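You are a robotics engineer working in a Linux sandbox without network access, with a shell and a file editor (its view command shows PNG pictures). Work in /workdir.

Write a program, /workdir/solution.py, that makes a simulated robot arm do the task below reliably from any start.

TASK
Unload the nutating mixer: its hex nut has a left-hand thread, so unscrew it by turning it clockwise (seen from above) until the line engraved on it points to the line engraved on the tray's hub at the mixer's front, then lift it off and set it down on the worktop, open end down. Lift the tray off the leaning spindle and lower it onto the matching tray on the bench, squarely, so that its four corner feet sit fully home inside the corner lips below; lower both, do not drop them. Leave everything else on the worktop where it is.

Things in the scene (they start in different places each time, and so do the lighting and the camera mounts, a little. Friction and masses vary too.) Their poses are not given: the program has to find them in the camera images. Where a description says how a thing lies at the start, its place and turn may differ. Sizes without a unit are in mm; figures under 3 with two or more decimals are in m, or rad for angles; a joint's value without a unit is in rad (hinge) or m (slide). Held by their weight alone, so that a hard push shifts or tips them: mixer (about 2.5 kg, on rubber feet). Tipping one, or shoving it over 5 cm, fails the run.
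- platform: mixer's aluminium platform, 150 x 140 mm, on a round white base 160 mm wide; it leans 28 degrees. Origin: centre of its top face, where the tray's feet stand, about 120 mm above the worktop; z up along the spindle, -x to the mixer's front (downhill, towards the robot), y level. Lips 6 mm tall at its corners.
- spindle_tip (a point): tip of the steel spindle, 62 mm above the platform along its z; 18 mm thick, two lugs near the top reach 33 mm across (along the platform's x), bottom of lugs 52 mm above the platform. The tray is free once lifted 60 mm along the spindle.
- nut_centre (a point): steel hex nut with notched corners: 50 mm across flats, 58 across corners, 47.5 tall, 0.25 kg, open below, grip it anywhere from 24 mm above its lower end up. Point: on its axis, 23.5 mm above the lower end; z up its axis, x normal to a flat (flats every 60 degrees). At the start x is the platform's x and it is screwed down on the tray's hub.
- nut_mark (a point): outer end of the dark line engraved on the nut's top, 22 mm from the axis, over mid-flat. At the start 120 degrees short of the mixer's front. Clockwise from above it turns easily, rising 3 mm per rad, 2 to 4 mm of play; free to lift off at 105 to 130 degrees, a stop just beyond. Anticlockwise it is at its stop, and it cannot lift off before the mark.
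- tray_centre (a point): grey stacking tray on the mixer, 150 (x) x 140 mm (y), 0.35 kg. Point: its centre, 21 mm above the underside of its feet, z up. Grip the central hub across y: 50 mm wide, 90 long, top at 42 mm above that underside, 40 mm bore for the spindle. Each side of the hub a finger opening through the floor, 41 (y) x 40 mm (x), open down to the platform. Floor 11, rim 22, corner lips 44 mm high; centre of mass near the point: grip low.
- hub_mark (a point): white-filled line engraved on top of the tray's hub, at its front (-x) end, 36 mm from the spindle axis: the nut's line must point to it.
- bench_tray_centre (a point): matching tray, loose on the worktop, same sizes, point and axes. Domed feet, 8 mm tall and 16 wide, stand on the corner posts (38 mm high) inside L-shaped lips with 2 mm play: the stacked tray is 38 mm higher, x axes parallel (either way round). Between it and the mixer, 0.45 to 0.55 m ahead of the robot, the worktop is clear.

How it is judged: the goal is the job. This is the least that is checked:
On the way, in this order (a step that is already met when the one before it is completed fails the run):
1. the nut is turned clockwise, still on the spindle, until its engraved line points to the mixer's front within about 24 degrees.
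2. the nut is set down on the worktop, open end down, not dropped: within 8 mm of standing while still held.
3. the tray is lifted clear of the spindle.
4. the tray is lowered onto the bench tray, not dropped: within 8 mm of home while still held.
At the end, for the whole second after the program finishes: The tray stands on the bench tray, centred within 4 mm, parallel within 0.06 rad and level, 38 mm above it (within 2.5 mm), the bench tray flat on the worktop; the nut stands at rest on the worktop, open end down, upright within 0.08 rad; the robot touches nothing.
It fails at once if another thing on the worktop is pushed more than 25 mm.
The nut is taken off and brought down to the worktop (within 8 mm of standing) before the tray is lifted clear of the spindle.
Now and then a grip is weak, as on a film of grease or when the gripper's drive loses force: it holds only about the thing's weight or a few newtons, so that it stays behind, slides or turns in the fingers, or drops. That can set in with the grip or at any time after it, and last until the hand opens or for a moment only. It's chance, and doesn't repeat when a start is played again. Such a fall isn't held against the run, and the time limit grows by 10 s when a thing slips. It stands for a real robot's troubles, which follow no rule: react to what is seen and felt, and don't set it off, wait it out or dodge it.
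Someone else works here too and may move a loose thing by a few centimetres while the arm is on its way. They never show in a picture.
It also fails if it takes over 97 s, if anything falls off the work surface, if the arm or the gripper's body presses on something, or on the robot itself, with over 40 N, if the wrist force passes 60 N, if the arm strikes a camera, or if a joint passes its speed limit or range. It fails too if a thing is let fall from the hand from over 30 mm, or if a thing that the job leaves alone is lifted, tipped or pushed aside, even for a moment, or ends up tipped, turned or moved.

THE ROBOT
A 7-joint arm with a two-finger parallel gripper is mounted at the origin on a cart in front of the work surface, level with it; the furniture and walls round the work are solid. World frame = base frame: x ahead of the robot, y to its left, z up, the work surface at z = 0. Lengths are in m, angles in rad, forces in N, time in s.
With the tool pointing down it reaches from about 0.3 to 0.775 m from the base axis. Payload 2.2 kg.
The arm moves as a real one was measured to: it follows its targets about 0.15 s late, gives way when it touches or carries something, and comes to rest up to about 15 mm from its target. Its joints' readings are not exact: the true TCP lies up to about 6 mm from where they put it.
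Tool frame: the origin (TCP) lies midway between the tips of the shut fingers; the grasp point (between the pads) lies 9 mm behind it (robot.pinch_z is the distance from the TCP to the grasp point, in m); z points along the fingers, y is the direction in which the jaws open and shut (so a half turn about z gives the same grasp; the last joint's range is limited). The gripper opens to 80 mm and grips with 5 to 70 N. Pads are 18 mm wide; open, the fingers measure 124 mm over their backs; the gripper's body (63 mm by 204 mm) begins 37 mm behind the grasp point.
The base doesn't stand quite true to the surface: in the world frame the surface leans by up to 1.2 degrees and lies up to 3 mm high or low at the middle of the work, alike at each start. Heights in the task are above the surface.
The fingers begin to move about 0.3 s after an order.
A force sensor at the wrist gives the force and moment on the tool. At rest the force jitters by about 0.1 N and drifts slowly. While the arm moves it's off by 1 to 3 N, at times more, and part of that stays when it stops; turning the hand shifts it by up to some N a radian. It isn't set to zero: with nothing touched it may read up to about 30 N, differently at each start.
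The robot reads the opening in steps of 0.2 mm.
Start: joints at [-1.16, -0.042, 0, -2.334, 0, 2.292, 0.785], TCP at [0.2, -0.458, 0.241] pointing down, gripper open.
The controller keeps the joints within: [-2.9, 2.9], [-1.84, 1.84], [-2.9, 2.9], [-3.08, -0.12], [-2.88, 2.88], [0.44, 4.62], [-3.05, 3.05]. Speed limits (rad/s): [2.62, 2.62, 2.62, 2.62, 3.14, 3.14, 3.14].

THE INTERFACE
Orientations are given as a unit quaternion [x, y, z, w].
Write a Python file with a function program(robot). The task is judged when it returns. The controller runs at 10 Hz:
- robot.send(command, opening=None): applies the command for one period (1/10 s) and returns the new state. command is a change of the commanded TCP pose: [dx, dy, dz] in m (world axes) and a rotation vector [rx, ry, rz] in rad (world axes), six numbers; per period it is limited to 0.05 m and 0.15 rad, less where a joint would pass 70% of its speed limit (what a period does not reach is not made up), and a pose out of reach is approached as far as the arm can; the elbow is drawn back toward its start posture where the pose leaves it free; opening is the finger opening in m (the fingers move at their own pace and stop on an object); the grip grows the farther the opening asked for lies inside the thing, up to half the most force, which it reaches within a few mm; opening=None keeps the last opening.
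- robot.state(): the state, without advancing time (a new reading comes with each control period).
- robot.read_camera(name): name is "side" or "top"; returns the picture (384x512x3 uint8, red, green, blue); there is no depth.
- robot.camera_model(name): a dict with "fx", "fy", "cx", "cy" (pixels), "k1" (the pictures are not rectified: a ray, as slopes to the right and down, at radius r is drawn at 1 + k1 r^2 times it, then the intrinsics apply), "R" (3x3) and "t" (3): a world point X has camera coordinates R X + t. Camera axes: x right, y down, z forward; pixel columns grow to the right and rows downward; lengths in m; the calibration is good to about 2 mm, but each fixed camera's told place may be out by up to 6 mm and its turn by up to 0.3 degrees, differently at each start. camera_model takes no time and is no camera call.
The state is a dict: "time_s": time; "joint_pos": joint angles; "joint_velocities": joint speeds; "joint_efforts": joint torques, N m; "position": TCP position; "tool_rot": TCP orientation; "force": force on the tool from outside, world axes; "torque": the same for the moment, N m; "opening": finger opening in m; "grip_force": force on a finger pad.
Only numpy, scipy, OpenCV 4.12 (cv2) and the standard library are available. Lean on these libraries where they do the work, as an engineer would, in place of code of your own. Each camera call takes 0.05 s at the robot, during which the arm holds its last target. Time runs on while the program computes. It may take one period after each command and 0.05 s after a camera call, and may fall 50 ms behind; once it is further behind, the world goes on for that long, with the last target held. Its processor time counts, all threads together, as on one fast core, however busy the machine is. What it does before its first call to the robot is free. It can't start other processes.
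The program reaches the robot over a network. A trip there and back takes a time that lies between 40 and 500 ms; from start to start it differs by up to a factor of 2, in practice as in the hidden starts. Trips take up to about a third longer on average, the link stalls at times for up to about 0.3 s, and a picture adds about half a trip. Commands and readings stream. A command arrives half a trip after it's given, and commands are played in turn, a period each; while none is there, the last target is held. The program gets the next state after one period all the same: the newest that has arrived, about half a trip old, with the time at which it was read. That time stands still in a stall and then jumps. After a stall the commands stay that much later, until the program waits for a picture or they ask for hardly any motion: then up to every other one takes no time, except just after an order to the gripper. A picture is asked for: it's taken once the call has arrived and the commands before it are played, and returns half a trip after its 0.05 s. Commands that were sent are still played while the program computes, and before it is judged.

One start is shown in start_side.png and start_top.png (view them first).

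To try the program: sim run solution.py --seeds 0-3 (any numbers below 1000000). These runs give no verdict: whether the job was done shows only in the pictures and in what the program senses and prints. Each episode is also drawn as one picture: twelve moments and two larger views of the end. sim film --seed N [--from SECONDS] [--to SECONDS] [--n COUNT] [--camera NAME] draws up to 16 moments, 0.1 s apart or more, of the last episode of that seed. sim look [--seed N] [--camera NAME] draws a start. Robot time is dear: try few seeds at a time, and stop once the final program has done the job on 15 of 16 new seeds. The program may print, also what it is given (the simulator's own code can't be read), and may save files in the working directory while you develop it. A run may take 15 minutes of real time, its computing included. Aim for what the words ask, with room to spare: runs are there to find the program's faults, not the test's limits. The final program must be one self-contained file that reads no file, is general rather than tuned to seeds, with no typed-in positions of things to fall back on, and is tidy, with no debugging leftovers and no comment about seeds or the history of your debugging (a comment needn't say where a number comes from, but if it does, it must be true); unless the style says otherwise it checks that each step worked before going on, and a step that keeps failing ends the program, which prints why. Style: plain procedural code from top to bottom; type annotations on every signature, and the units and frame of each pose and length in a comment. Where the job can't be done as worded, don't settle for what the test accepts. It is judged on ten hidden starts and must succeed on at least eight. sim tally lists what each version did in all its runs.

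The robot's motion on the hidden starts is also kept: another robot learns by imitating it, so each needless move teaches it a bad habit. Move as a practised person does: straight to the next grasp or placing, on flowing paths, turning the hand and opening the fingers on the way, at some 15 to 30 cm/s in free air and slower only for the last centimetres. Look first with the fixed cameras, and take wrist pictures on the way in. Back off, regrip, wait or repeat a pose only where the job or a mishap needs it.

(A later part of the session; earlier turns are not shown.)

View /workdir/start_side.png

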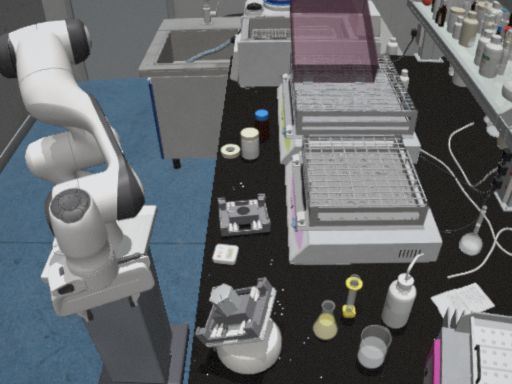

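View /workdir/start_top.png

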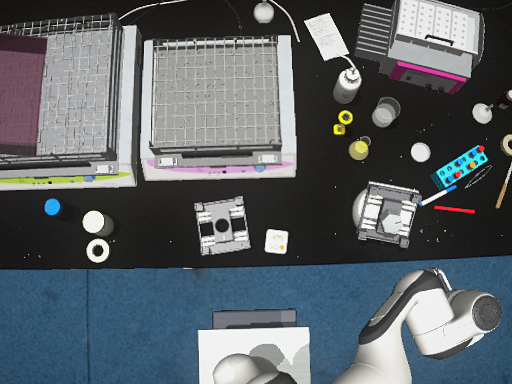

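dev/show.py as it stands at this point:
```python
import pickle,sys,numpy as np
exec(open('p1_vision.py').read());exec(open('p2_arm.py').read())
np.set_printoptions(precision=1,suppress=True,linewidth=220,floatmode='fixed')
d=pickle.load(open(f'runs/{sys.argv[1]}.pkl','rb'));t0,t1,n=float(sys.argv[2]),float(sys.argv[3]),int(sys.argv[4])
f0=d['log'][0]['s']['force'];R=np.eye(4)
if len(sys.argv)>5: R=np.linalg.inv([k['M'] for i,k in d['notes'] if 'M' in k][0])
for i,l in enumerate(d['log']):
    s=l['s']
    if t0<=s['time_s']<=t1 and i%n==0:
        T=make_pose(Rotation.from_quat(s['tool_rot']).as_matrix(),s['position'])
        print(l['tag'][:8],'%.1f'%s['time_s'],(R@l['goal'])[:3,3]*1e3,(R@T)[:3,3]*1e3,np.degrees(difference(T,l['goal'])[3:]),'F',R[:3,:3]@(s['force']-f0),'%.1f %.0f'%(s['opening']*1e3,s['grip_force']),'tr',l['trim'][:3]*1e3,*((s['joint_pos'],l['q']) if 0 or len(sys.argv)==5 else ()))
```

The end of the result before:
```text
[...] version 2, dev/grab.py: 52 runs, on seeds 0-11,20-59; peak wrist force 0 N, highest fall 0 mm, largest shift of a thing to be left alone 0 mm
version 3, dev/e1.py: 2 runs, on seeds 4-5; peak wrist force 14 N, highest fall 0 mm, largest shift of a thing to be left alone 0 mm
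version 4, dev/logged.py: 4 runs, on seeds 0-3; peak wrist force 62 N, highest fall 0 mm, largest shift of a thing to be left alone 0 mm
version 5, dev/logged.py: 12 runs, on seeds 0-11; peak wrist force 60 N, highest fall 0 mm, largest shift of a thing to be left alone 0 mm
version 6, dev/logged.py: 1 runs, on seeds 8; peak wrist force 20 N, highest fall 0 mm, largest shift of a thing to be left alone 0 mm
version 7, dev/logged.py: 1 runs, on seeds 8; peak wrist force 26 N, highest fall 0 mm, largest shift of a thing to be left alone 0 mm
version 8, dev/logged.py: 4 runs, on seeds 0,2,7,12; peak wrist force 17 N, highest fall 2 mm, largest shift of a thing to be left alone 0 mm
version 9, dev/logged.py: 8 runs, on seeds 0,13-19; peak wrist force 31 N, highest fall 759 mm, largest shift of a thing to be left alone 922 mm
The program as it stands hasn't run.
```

```bash
cd /workdir/dev; python3 show.py 18 11.5 21 2 | cut -c1-260; cat last.log | head -120
```

```text
let_go 11.6 [489.1 170.2  29.1] [490.7 170.6  29.5] [ 0.3 -0.2  0.8] F [ 0.7 -0.6  0.6] 50.9 1 tr [ 1.4 -1.6  0.8] [ 0.3  0.5  0.1 -2.3 -0.0  2.8  1.1] [ 0.2  0.5  0.1 -2.3 -0.0  2.8  1.1]
reach_fo 11.8 [489.1 170.2  31.3] [490.1 170.0  29.0] [ 0.2 -0.2  0.8] F [ 0.2 -0.5 -0.3] 67.6 0 tr [ 1.3 -1.7  0.8] [ 0.3  0.5  0.1 -2.3 -0.0  2.8  1.1] [ 0.2  0.5  0.1 -2.3 -0.0  2.8  1.1]
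reach_fo 12.0 [489.1 170.2  51.6] [490.2 169.6  28.9] [ 0.1 -0.2  0.8] F [ 0.1 -0.8 -0.1] 70.0 0 tr [ 1.0 -1.6  0.8] [ 0.3  0.5  0.1 -2.3 -0.0  2.8  1.1] [ 0.2  0.4  0.1 -2.3 -0.0  2.7  1.1]
reach_fo 12.2 [488.4 165.0  94.0] [490.2 169.6  29.0] [0.1 0.2 1.1] F [ 0.0 -0.9 -0.7] 70.0 0 tr [ 0.8 -1.5  0.8] [ 0.3  0.5  0.1 -2.3 -0.0  2.8  1.1] [ 0.2  0.3  0.1 -2.4 -0.0  2.7  1.1]
reach_fo 12.4 [485.4 142.3 136.6] [490.8 170.1  39.0] [0.1 2.4 2.5] F [-1.5  0.4 -1.9] 70.0 0 tr [ 0.8 -1.5  0.8] [ 0.3  0.4  0.1 -2.3 -0.0  2.8  1.1] [ 0.2  0.2  0.1 -2.4 -0.0  2.6  1.1]
reach_fo 12.6 [480.1 103.4 171.2] [494.5 167.6  79.8] [-0.0  5.7  4.5] F [ 0.1 -0.5 -0.8] 70.0 0 tr [ 0.8 -1.5  0.8] [ 0.3  0.3  0.0 -2.3 -0.0  2.7  1.1] [ 0.2  0.0  0.0 -2.5 -0.0  2.6  1.0]
reach_fo 12.8 [474.3  60.4 201.9] [492.8 150.0 128.9] [0.1 7.5 5.8] F [ 1.3 -1.9 -0.4] 70.0 0 tr [ 0.8 -1.5  0.8] [ 0.3  0.2  0.0 -2.4 -0.0  2.6  1.0] [ 0.1 -0.1 -0.0 -2.6 -0.1  2.6  1.0]
reach_fo 13.0 [468.1  14.4 221.3] [486.7 114.2 165.0] [-0.2  8.3  7.1] F [-2.5 -0.7  0.2] 70.0 0 tr [ 0.8 -1.5  0.8] [ 0.3  0.1 -0.0 -2.5 -0.0  2.6  1.0] [ 0.1 -0.2 -0.1 -2.6 -0.1  2.7  1.0]
reach_fo 13.2 [461.2 -36.3 226.6] [481.0  69.5 196.9] [-0.3  9.5  7.7] F [2.2 0.5 0.7] 70.0 0 tr [ 0.8 -1.5  0.8] [ 0.2 -0.1 -0.1 -2.5 -0.1  2.6  1.0] [ 0.0 -0.2 -0.1 -2.7 -0.1  2.8  0.9]
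reach_fo 13.4 [454.0 -89.5 227.1] [474.7  24.9 220.6] [-0.3 10.1  8.3] F [1.6 0.8 0.4] 70.0 0 tr [ 0.8 -1.5  0.8] [ 0.2 -0.2 -0.1 -2.6 -0.1  2.7  1.0] [-0.0 -0.2 -0.2 -2.7 -0.1  2.9  0.9]
reach_fo 13.6 [ 448.0 -133.8  221.3] [468.9 -24.0 228.4] [-0.4  8.9  8.3] F [0.1 0.3 1.7] 70.0 0 tr [ 0.8 -1.5  0.8] [ 0.1 -0.2 -0.1 -2.7 -0.2  2.8  1.0] [-0.0 -0.2 -0.3 -2.8 -0.1  3.0  0.8]
reach_fo 13.8 [ 447.3 -153.9  199.6] [462.7 -77.8 229.0] [-0.6  5.7  6.1] F [ 0.1 -1.7 -0.4] 70.0 0 tr [ 0.8 -1.5  0.8] [ 0.0 -0.2 -0.2 -2.7 -0.2  2.9  0.9] [ 0.1 -0.1 -0.4 -2.8  0.1  3.1  0.6]
reach_fo 14.0 [ 449.7 -156.7  186.0] [ 451.0 -126.6  224.3] [-1.1  2.3  3.3] F [ 0.3 -1.3  1.1] 70.0 0 tr [ 0.8 -1.5  0.8] [-0.0 -0.2 -0.3 -2.8 -0.2  3.0  0.8] [ 0.3 -0.1 -0.6 -2.8  0.3  3.2  0.5]
reach_fo 14.2 [ 451.6 -157.1  179.9] [ 443.0 -157.3  209.0] [-1.3  0.3  1.1] F [-0.6 -2.8 -0.3] 70.0 0 tr [ 1.0 -1.2  0.4] [ 0.0 -0.2 -0.4 -2.8 -0.1  3.1  0.7] [ 0.6 -0.1 -0.8 -2.8  0.4  3.2  0.3]
reach_fo 14.4 [ 452.5 -157.3  176.8] [ 445.3 -162.3  191.7] [-1.0  0.1  0.5] F [-0.6 -0.8 -0.0] 70.0 0 tr [ 2.2  0.8 -0.2] [ 0.2 -0.1 -0.6 -2.8  0.1  3.2  0.6] [ 0.8 -0.1 -1.0 -2.7  0.5  3.2  0.3]
reach_fo 14.6 [ 453.4 -157.5  173.7] [ 449.6 -160.1  182.9] [-0.5  0.4  0.6] F [-0.4  0.0 -0.3] 70.0 0 tr [ 3.0  2.3 -0.3] [ 0.5 -0.1 -0.8 -2.8  0.2  3.2  0.5] [ 1.0 -0.1 -1.2 -2.7  0.5  3.2  0.3]
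reach_fo 14.8 [ 454.3 -157.7  171.4] [ 452.5 -156.8  178.5] [0.0 0.4 0.7] F [-0.0 -0.5 -0.6] 70.0 0 tr [ 3.2  3.0 -0.3] [ 0.7 -0.1 -1.0 -2.8  0.3  3.2  0.4] [ 1.2 -0.1 -1.4 -2.7  0.5  3.2  0.3]
reach_fo 15.0 [ 456.2 -158.1  166.7] [ 456.1 -153.1  176.1] [0.3 0.2 1.0] F [-0.5 -0.9 -0.9] 70.0 0 tr [ 2.9  2.7 -0.4] [ 0.9 -0.1 -1.2 -2.8  0.3  3.2  0.4] [ 1.4 -0.1 -1.7 -2.7  0.3  3.2  0.4]
reach_fo 15.2 [ 458.1 -158.6  162.7] [ 457.0 -150.3  172.0] [0.4 0.3 1.3] F [ 0.3 -0.9 -0.5] 70.0 0 tr [ 1.9  1.2 -0.6] [ 1.1 -0.1 -1.4 -2.7  0.3  3.2  0.4] [ 1.6 -0.1 -1.9 -2.7  0.3  3.3  0.5]
reach_fo 15.4 [ 460.7 -159.1  157.5] [ 457.1 -150.3  167.0] [0.3 0.4 1.0] F [ 0.1 -0.6 -0.7] 70.0 0 tr [ 1.3 -0.9 -0.7] [ 1.4 -0.1 -1.6 -2.7  0.3  3.2  0.5] [ 1.9 -0.1 -2.2 -2.7  0.3  3.3  0.5]
reach_fo 15.6 [ 463.7 -159.8  151.7] [ 458.3 -153.7  163.9] [-0.1  0.2  0.4] F [ 0.4 -0.8 -1.2] 70.0 0 tr [ 1.1 -3.0 -0.6] [ 1.6 -0.1 -1.9 -2.7  0.3  3.3  0.5] [ 2.0 -0.1 -2.3 -2.7  0.3  3.3  0.4]
reach_fo 15.8 [ 468.0 -160.8  143.2] [ 462.2 -158.4  163.3] [-0.4 -0.2 -0.0] F [ 1.4 -0.6  0.3] 70.0 0 tr [ 0.6 -3.9 -0.7] [ 1.8 -0.1 -2.1 -2.7  0.3  3.3  0.5] [ 2.2 -0.2 -2.5 -2.7  0.3  3.3  0.4]
reach_fo 16.0 [ 469.9 -161.2  139.6] [ 462.4 -162.5  157.2] [-0.3 -0.2 -0.8] F [ 0.3 -1.1  0.4] 70.0 0 tr [-0.2 -3.7 -1.2] [ 2.0 -0.1 -2.3 -2.7  0.3  3.3  0.5] [ 2.2 -0.2 -2.5 -2.7  0.4  3.3  0.4]
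start_cl 16.2 [ 470.1 -161.3  139.2] [ 465.5 -164.4  149.5] [-0.0 -0.3 -1.1] F [ 1.0 -0.5 -0.4] 70.0 0 tr [-0.5 -2.7 -1.4] [ 2.1 -0.1 -2.4 -2.7  0.3  3.3  0.4] [ 2.2 -0.2 -2.5 -2.7  0.4  3.3  0.3]
finish_c 16.9 [ 470.1 -161.3  139.2] [ 466.8 -164.9  138.2] [ 0.4  0.2 -0.7] F [ 0.6 -2.2 -0.8] 50.2 5 tr [-0.5 -2.7 -1.4] [ 2.2 -0.2 -2.4 -2.7  0.4  3.3  0.3] [ 2.2 -0.2 -2.5 -2.7  0.4  3.3  0.3]
lift_tra 17.1 [ 470.0 -161.3  139.4] [ 466.8 -165.1  138.2] [ 0.4  0.2 -0.7] F [ 1.3 -0.5 -0.7] 49.8 35 tr [-0.1 -2.2 -1.3] [ 2.2 -0.2 -2.4 -2.7  0.5  3.3  0.3] [ 2.2 -0.2 -2.5 -2.7  0.5  3.3  0.3]
lift_tra 17.3 [ 469.0 -161.6  140.9] [ 467.5 -165.3  139.1] [ 0.2  0.1 -0.6] F [ 0.3 -1.2 -3.0] 49.8 35 tr [ 0.8 -1.1 -1.0] [ 2.2 -0.2 -2.4 -2.7  0.5  3.3  0.3] [ 2.2 -0.2 -2.4 -2.7  0.5  3.3  0.3]
lift_tra 17.5 [ 466.7 -162.2  144.3] [ 468.0 -163.7  139.6] [ 0.1  0.0 -0.4] F [ 0.5  0.1 -2.3] 49.8 35 tr [ 1.4 -0.1 -0.9] [ 2.2 -0.2 -2.4 -2.7  0.5  3.3  0.2] [ 2.1 -0.2 -2.4 -2.7  0.5  3.3  0.3]
lift_tra 17.7 [ 463.8 -162.9  148.6] [ 467.7 -162.1  140.0] [ 0.2 -0.0 -0.2] F [ 0.2 -0.7 -3.1] 49.8 35 tr [ 1.7  0.4 -0.6] [ 2.2 -0.2 -2.4 -2.7  0.5  3.3  0.2] [ 2.1 -0.1 -2.3 -2.7  0.5  3.3  0.3]
lift_tra 17.9 [ 459.7 -163.0  155.6] [ 467.7 -161.9  142.6] [ 0.3 -0.3 -0.1] F [ 0.8 -0.7 -3.7] 49.8 35 tr [ 2.0  0.5 -0.4] [ 2.1 -0.2 -2.3 -2.7  0.5  3.3  0.2] [ 1.9 -0.1 -2.2 -2.7  0.5  3.3  0.3]
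lift_tra 18.1 [ 456.6 -162.6  161.4] [ 465.5 -162.7  148.4] [ 0.1 -0.8 -0.3] F [ 0.8 -0.2 -2.0] 49.8 35 tr [ 1.9  0.4 -0.5] [ 2.0 -0.2 -2.3 -2.7  0.5  3.3  0.2] [ 1.7 -0.1 -2.0 -2.7  0.5  3.3  0.3]
lift_tra 18.3 [ 453.7 -162.1  167.0] [ 460.8 -164.4  155.6] [-0.2 -1.0 -0.4] F [ 0.7 -0.9 -2.9] 49.8 35 tr [ 1.6  0.5 -0.7] [ 1.9 -0.1 -2.1 -2.7  0.5  3.3  0.2] [ 1.5 -0.1 -1.7 -2.7  0.5  3.2  0.3]
lift_tra 18.5 [ 451.6 -161.7  170.9] [ 455.9 -164.7  162.4] [-0.2 -0.9 -0.2] F [ 0.2 -0.7 -2.9] 49.8 35 tr [ 1.5  1.0 -0.8] [ 1.7 -0.1 -1.9 -2.7  0.5  3.3  0.2] [ 1.2 -0.1 -1.5 -2.7  0.6  3.2  0.2]
lift_tra 18.7 [ 450.0 -161.3  174.1] [ 452.5 -162.6  167.9] [ 0.1 -0.6 -0.3] F [ 0.2 -1.3 -3.6] 49.8 35 tr [ 1.5  1.5 -0.8] [ 1.4 -0.1 -1.7 -2.7  0.6  3.3  0.2] [ 1.0 -0.1 -1.2 -2.7  0.6  3.2  0.2]
lift_tra 18.9 [ 448.4 -160.9  177.2] [ 447.6 -161.3  172.1] [-0.4 -0.3 -0.3] F [-0.5 -1.0 -3.4] 49.8 35 tr [ 2.0  1.7 -0.6] [ 1.1 -0.1 -1.3 -2.7  0.7  3.2  0.1] [ 0.8 -0.1 -1.0 -2.7  0.6  3.2  0.2]
lift_tra 19.1 [ 447.2 -160.7  179.5] [ 449.4 -159.1  174.7] [-0.8  0.3  0.4] F [ 1.0 -0.9 -3.4] 49.8 35 tr [ 2.5  1.4 -0.3] [ 0.8 -0.0 -1.0 -2.7  0.6  3.2  0.2] [ 0.6 -0.1 -0.9 -2.8  0.5  3.2  0.3]
lift_tra 19.3 [ 445.0 -160.2  184.0] [ 448.9 -161.6  175.7] [-1.0  0.6  0.2] F [ 0.6 -1.1 -3.2] 49.8 35 tr [ 2.6  1.0 -0.2] [ 0.6 -0.0 -0.8 -2.7  0.5  3.2  0.3] [ 0.4 -0.1 -0.7 -2.8  0.4  3.2  0.4]
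lift_tra 19.5 [ 442.0 -159.5  191.0] [ 449.0 -160.9  176.9] [-1.1  0.8  0.1] F [ 1.2 -1.1 -3.9] 49.8 35 tr [ 2.6  1.1 -0.2] [ 0.4 -0.0 -0.7 -2.8  0.4  3.2  0.3] [ 0.2 -0.1 -0.5 -2.8  0.3  3.2  0.4]
lift_tra 19.7 [ 437.1 -157.6  205.7] [ 448.1 -159.7  181.4] [-0.7  0.6  0.1] F [ 1.3 -1.0 -3.5] 49.8 35 tr [ 2.4  1.1 -0.2] [ 0.3 -0.1 -0.6 -2.8  0.3  3.2  0.4] [-0.0 -0.2 -0.3 -2.8  0.2  3.1  0.5]
lift_tra 19.9 [ 435.8 -144.2  222.7] [ 445.2 -156.5  192.1] [ 0.1 -0.1 -0.2] F [ 0.4 -0.8 -3.3] 49.8 35 tr [ 1.8  0.7 -0.5] [ 0.1 -0.1 -0.5 -2.8  0.2  3.1  0.5] [-0.1 -0.2 -0.2 -2.8  0.1  3.0  0.6]
lift_tra 20.1 [ 440.2 -106.8  229.7] [ 442.1 -149.0  212.1] [ 0.8 -2.1 -1.5] F [ 0.6 -2.3 -2.4] 49.8 35 tr [ 1.4  0.3 -0.6] [-0.0 -0.2 -0.3 -2.8  0.1  3.1  0.6] [-0.2 -0.3 -0.1 -2.8  0.0  3.0  0.8]
lift_tra 20.3 [446.6 -54.7 230.3] [ 444.4 -119.4  227.9] [ 1.0 -4.1 -2.8] F [ 2.8 -2.7 -1.5] 49.8 35 tr [ 1.4  0.3 -0.6] [-0.1 -0.3 -0.2 -2.8  0.1  3.0  0.7] [-0.2 -0.3  0.1 -2.8 -0.0  2.9  0.9]
lift_tra 20.5 [453.2  -1.3 229.1] [448.4 -66.1 229.7] [ 1.2 -4.5 -3.0] F [-0.2 -0.1 -2.9] 49.8 35 tr [ 1.4  0.3 -0.6] [-0.1 -0.3 -0.0 -2.8  0.0  2.9  0.8] [-0.1 -0.3  0.2 -2.7 -0.0  2.8  1.0]
lift_tra 20.7 [459.7  51.6 222.8] [451.0 -14.0 227.5] [ 1.0 -4.1 -3.1] F [ 1.6  0.2 -2.8] 49.8 35 tr [ 1.4  0.3 -0.6] [-0.1 -0.3  0.1 -2.8 -0.0  2.8  0.9] [-0.1 -0.2  0.2 -2.7 -0.0  2.7  1.1]
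lift_tra 20.9 [466.2 103.7 211.1] [457.7  38.5 225.6] [ 0.9 -4.6 -3.1] F [-1.7 -0.1 -2.2] 49.8 35 tr [ 1.4  0.3 -0.6] [-0.1 -0.2  0.2 -2.7 -0.0  2.8  1.0] [-0.1 -0.1  0.3 -2.6 -0.1  2.7  1.2]
seed 0: ran (27.01 s, 1.25 s of it while the program computed)
  peaks (forces smoothed over 0.04 s; joint_speed as a share of its limit): {'wrist_N': 8.62, 'joint_speed': 0.57}
  printed:
    0.0 survey M [492.3 219.2 124.3] B [ 505.6 -125.1   -1.2] 9 slope [-7.1 16.4] hem True
    11.7 move touched down z over end 32.8 [-0.  -0.2] [-2.9  1.2  5.6]
    16.0 calibrate [0.4 0.2 3. ]
    19.9 see_held_tray [ -2.   -0.3   0.1   4.9 -16.2   0.3]
    22.9 move touched down z over end 29.0 [ 1.4 -0.3] [-2.  -0.2  4.7]
    25.2 is_home True [ 1.4  1.9 -0.6  8.1 -3.1 -1.4]
    Done: the nut stands on the worktop and the tray sits home on the bench tray.
    KEY 9737140
seed 13: ran (27.65 s, 1.57 s of it while the program computed)
  peaks (forces smoothed over 0.04 s; joint_speed as a share of its limit): {'wrist_N': 17.76, 'joint_speed': 0.57}; upsets: ['bench_tray was moved 32 mm at 10.0 s']
  printed:
    0.0 survey M [ 501.9 -199.8  116.9] B [451.1 333.    7.7] -20 slope [-6.4 19.9] hem True
    11.4 move touched down z over end 31.7 [0.5 0.8] [-2.5  0.5  8.4]
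    16.3 calibrate [-1.1 -1.3  1.7]
    20.5 see_held_tray [-7.1  2.4  3.9 44.  29.2  9.6]
    23.2 move touched down z over end 27.6 [3.2 0.8] [-3.1 -2.2  5.7]
    25.6 is_home True [ 3.4  2.3 -0.7 13.4 -3.4 -0.3]
    Done: the nut stands on the worktop and the tray sits home on the bench tray.
    KEY 1596937
seed 14: ran (30.04 s, 1.74 s of it while the program computed)
  peaks (forces smoothed over 0.04 s; joint_speed as a share of its limit): {'wrist_N': 11.41, 'joint_speed': 0.46}
  printed:
    0.0 survey M [ 595.7 -198.6  113.7] B [419.7 285.2   4.4] 9 slope [-7.  19.7] hem False
    11.0 move touched down z over end 30.9 [0.5 1.3] [-1.4  0.2  4.5]
    15.4 calibrate [-0.9 -4.8  0.9]
    19.8 see_held_tray [ -1.6   1.2 -31.   -0.4 -38.    3.4]
    Tray: it did not come down onto the bench tray.
    24.5 see_held_tray [  42.6    6.7  -12.2   77.5 -516.9  -14.6]
    25.9 see_held_tray [  38.3    5.9   -5.4   57.6 -406.8   -5.2]
    27.4 see_held_tray [-38.1  -5.9 -13.  -76.7 479.9  11.9]
    Stopped: something keeps the tray from coming down onto the bench tray.
    KEY 2636598
seed 15: ran (32.33 s, 1.83 s of it while the program computed)
  peaks (forces smoothed over 0.04 s; joint_speed as a share of its limit): {'wrist_N': 20.4, 'joint_speed': 0.41}
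  printed:
    0.0 survey M [527.1 291.8 124.3] B [ 578.2 -320.8   -6.3] -6 slope [-9.6 17.3] hem True
    13.1 move touched down z over end 33.8 [0.1 1.1] [-1.7  0.9  5.9]
    18.3 calibrate [ 2.7 -4.1  3.2]
    23.2 see_held_tray [ 0.8 -0.1 -1.9  5.6 -4.   9.1]
    27.7 move touched down z over end 28.6 [ 0.7 -1.5] [-1.3  1.7  4. ]
    30.3 is_home True [ 1.8  1.7 -0.6 18.9 -1.3  3.6]
    Done: the nut stands on the worktop and the tray sits home on the bench tray.
    KEY 7875258
seed 16: ran (59.66 s, 7.22 s of it while the program computed)
  peaks (forces smoothed over 0.04 s; joint_speed as a share of its limit): {'wrist_N': 30.94, 'joint_speed': 0.41}; upsets: ['bench_tray was moved 20 mm at 9.2 s']
  printed:
    0.0 survey M [ 522.  -249.3  115.5] B [565.  311.6   5.4] 14 slope [-3.8 18.3] hem True
    10.4 move touched down z over end 30.9 [0.5 0.6] [-1.6 -0.1  4.2]
    14.9 calibrate [0.6 3.4 1.3]
    19.4 see_held_tray [-4.4 -1.  -2.7  0.3 42.5 -0.2]
    20.8 move touched down z over end 54.6 [-105.2    0.5] [-0.5 -0.1  4. ]
    Tray: it did not come down onto the bench tray.
    24.2 see_held_tray [-10.5  -2.7   3.5 -63.  325.4   2.8]
    25.4 see_held_tray [-1.6 -0.4  1.8  0.4 12.2  1. ]
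    29.7 move touched down z over end 30.8 [-6.   0.8] [-10.8  -0.2   5. ]
    32.2 is_home False [ -5.5  -0.3   2.3 -13.5  41.9 -33.8]
    Tray: it is not fully home.
    32.2 calibrate [15.5  4.6  5.3]
    34.9 move bumped into something z over end 37.1 [ 7.7 -2.2] [-1.6  0.9 19.8]
    Tray: the hand missed its grip.
    37.4 find_tray_again [579.5 315.1  45.7] [11.9  2.6  0.9]
    41.4 move bumped into something z over end 38.1 [ 4.1 -1. ] [-3.8  1.1 22.9]
    Tray: the hand missed its grip.
    43.8 find_tray_again [579.3 314.8  45.8] [11.5  2.7  0.7]
    47.7 move bumped into something z over end 37.6 [1.2 0. ] [-7.9  0.1 24.1]
    Tray: the hand missed its grip.
    50.0 find_tray_again [579.3 314.5  45.9] [11.4  2.8  0.4]
    54.0 move bumped into something z over end 37.2 [1.6 0.1] [-5.8  0.8 22.7]
    Tray: the hand missed its grip.
    56.3 find_tray_again [579.5 314.4  45.8] [11.4  2.7  0.1]
    Stopped: the tray could not be stacked.
    KEY 18192152
seed 17: ran (27.87 s, 1.13 s of it while the program computed)
  peaks (forces smoothed over 0.04 s; joint_speed as a share of its limit): {'wrist_N': 18.46, 'joint_speed': 0.54}
  printed:
    0.0 survey M [476.5 236.2 123. ] B [ 414.8 -245.3   -5.3] 4 slope [-3.6 18.6] hem False
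    12.5 move touched down z over end 30.8 [ 0.8 -0.4] [-1.2 -0.5  6.3]
    17.0 calibrate [ 6.9 -1.9  0.9]
    21.3 see_held_tray [ 3.3  0.2 -4.2  3.4  5.7  7.5]
    23.8 move touched down z over end 28.2 [ 2.4 -0.3] [-2.   1.2  5.4]
    26.0 is_home True [ 2.3  2.1 -0.1 17.9  2.2 10. ]
    Done: the nut stands on the worktop and the tray sits home on the bench tray.
    KEY 6758387
seed 18: ran (29.71 s, 0.7 s of it while the program computed)
  peaks (forces smoothed over 0.04 s; joint_speed as a share of its limit): {'wrist_N': 14.86, 'joint_speed': 0.69}; upsets: ['bench_tray was moved 35 mm at 9.9 s']
  printed:
    0.0 survey M [ 477.  -158.1  117.5] B [476.4 348.7   8.4] 3 slope [ 1.7 20.9] hem True
    11.0 move touched down z over end 31.4 [-0.8  1.5] [-1.5 -0.3  4.8]
    17.0 calibrate [ 1.  -6.   1.3]
    22.5 see_held_tray [-1.3  0.  -2.2  0.5  8.4  3. ]
    25.5 move touched down z over end 22.5 [0.5 0. ] [-1.5 -0.9  5.4]
    27.9 is_home True [ 0.8  0.   0.   5.   7.4 19.9]
    Done: the nut stands on the worktop and the tray sits home on the bench tray.
    KEY 442542
seed 19: ran (28.62 s, 0.77 s of it while the program computed)
  peaks (forces smoothed over 0.04 s; joint_speed as a share of its limit): {'wrist_N': 15.1, 'joint_speed': 0.7}
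  printed:
    0.0 survey M [ 471.2 -188.9  115.2] B [532.6 372.    6.8] 1 slope [-3.1 20.7] hem True
    10.6 move touched down z over end 30.1 [0.4 1.5] [-2.8 -1.1  7.6]
    15.8 calibrate [-1.7 -4.4  0.5]
    20.8 see_held_tray [-12.1   0.3 -16.3   0.6  34.6  -3.2]
    24.3 move touched down z over end 20.1 [-0.7 -0.3] [-1.3 -0.9  5.7]
    26.8 is_home True [-0.3  1.5 -0.6 -4.7  9.4  5.8]
    Done: the nut stands on the worktop and the tray sits home on the bench tray.
    KEY 10083410
seed 0 drawn, picture: /workdir/pics/film_45_0.png
seed 13 drawn, picture: /workdir/pics/film_45_13.png
seed 14 drawn, picture: /workdir/pics/film_45_14.png
seed 15 drawn, picture: /workdir/pics/film_45_15.png
seed 16 drawn, picture: /workdir/pics/film_45_16.png
seed 17 drawn, picture: /workdir/pics/film_45_17.png
seed 18 drawn, picture: /workdir/pics/film_45_18.png
seed 19 drawn, picture: /workdir/pics/film_45_19.png
8 run
```

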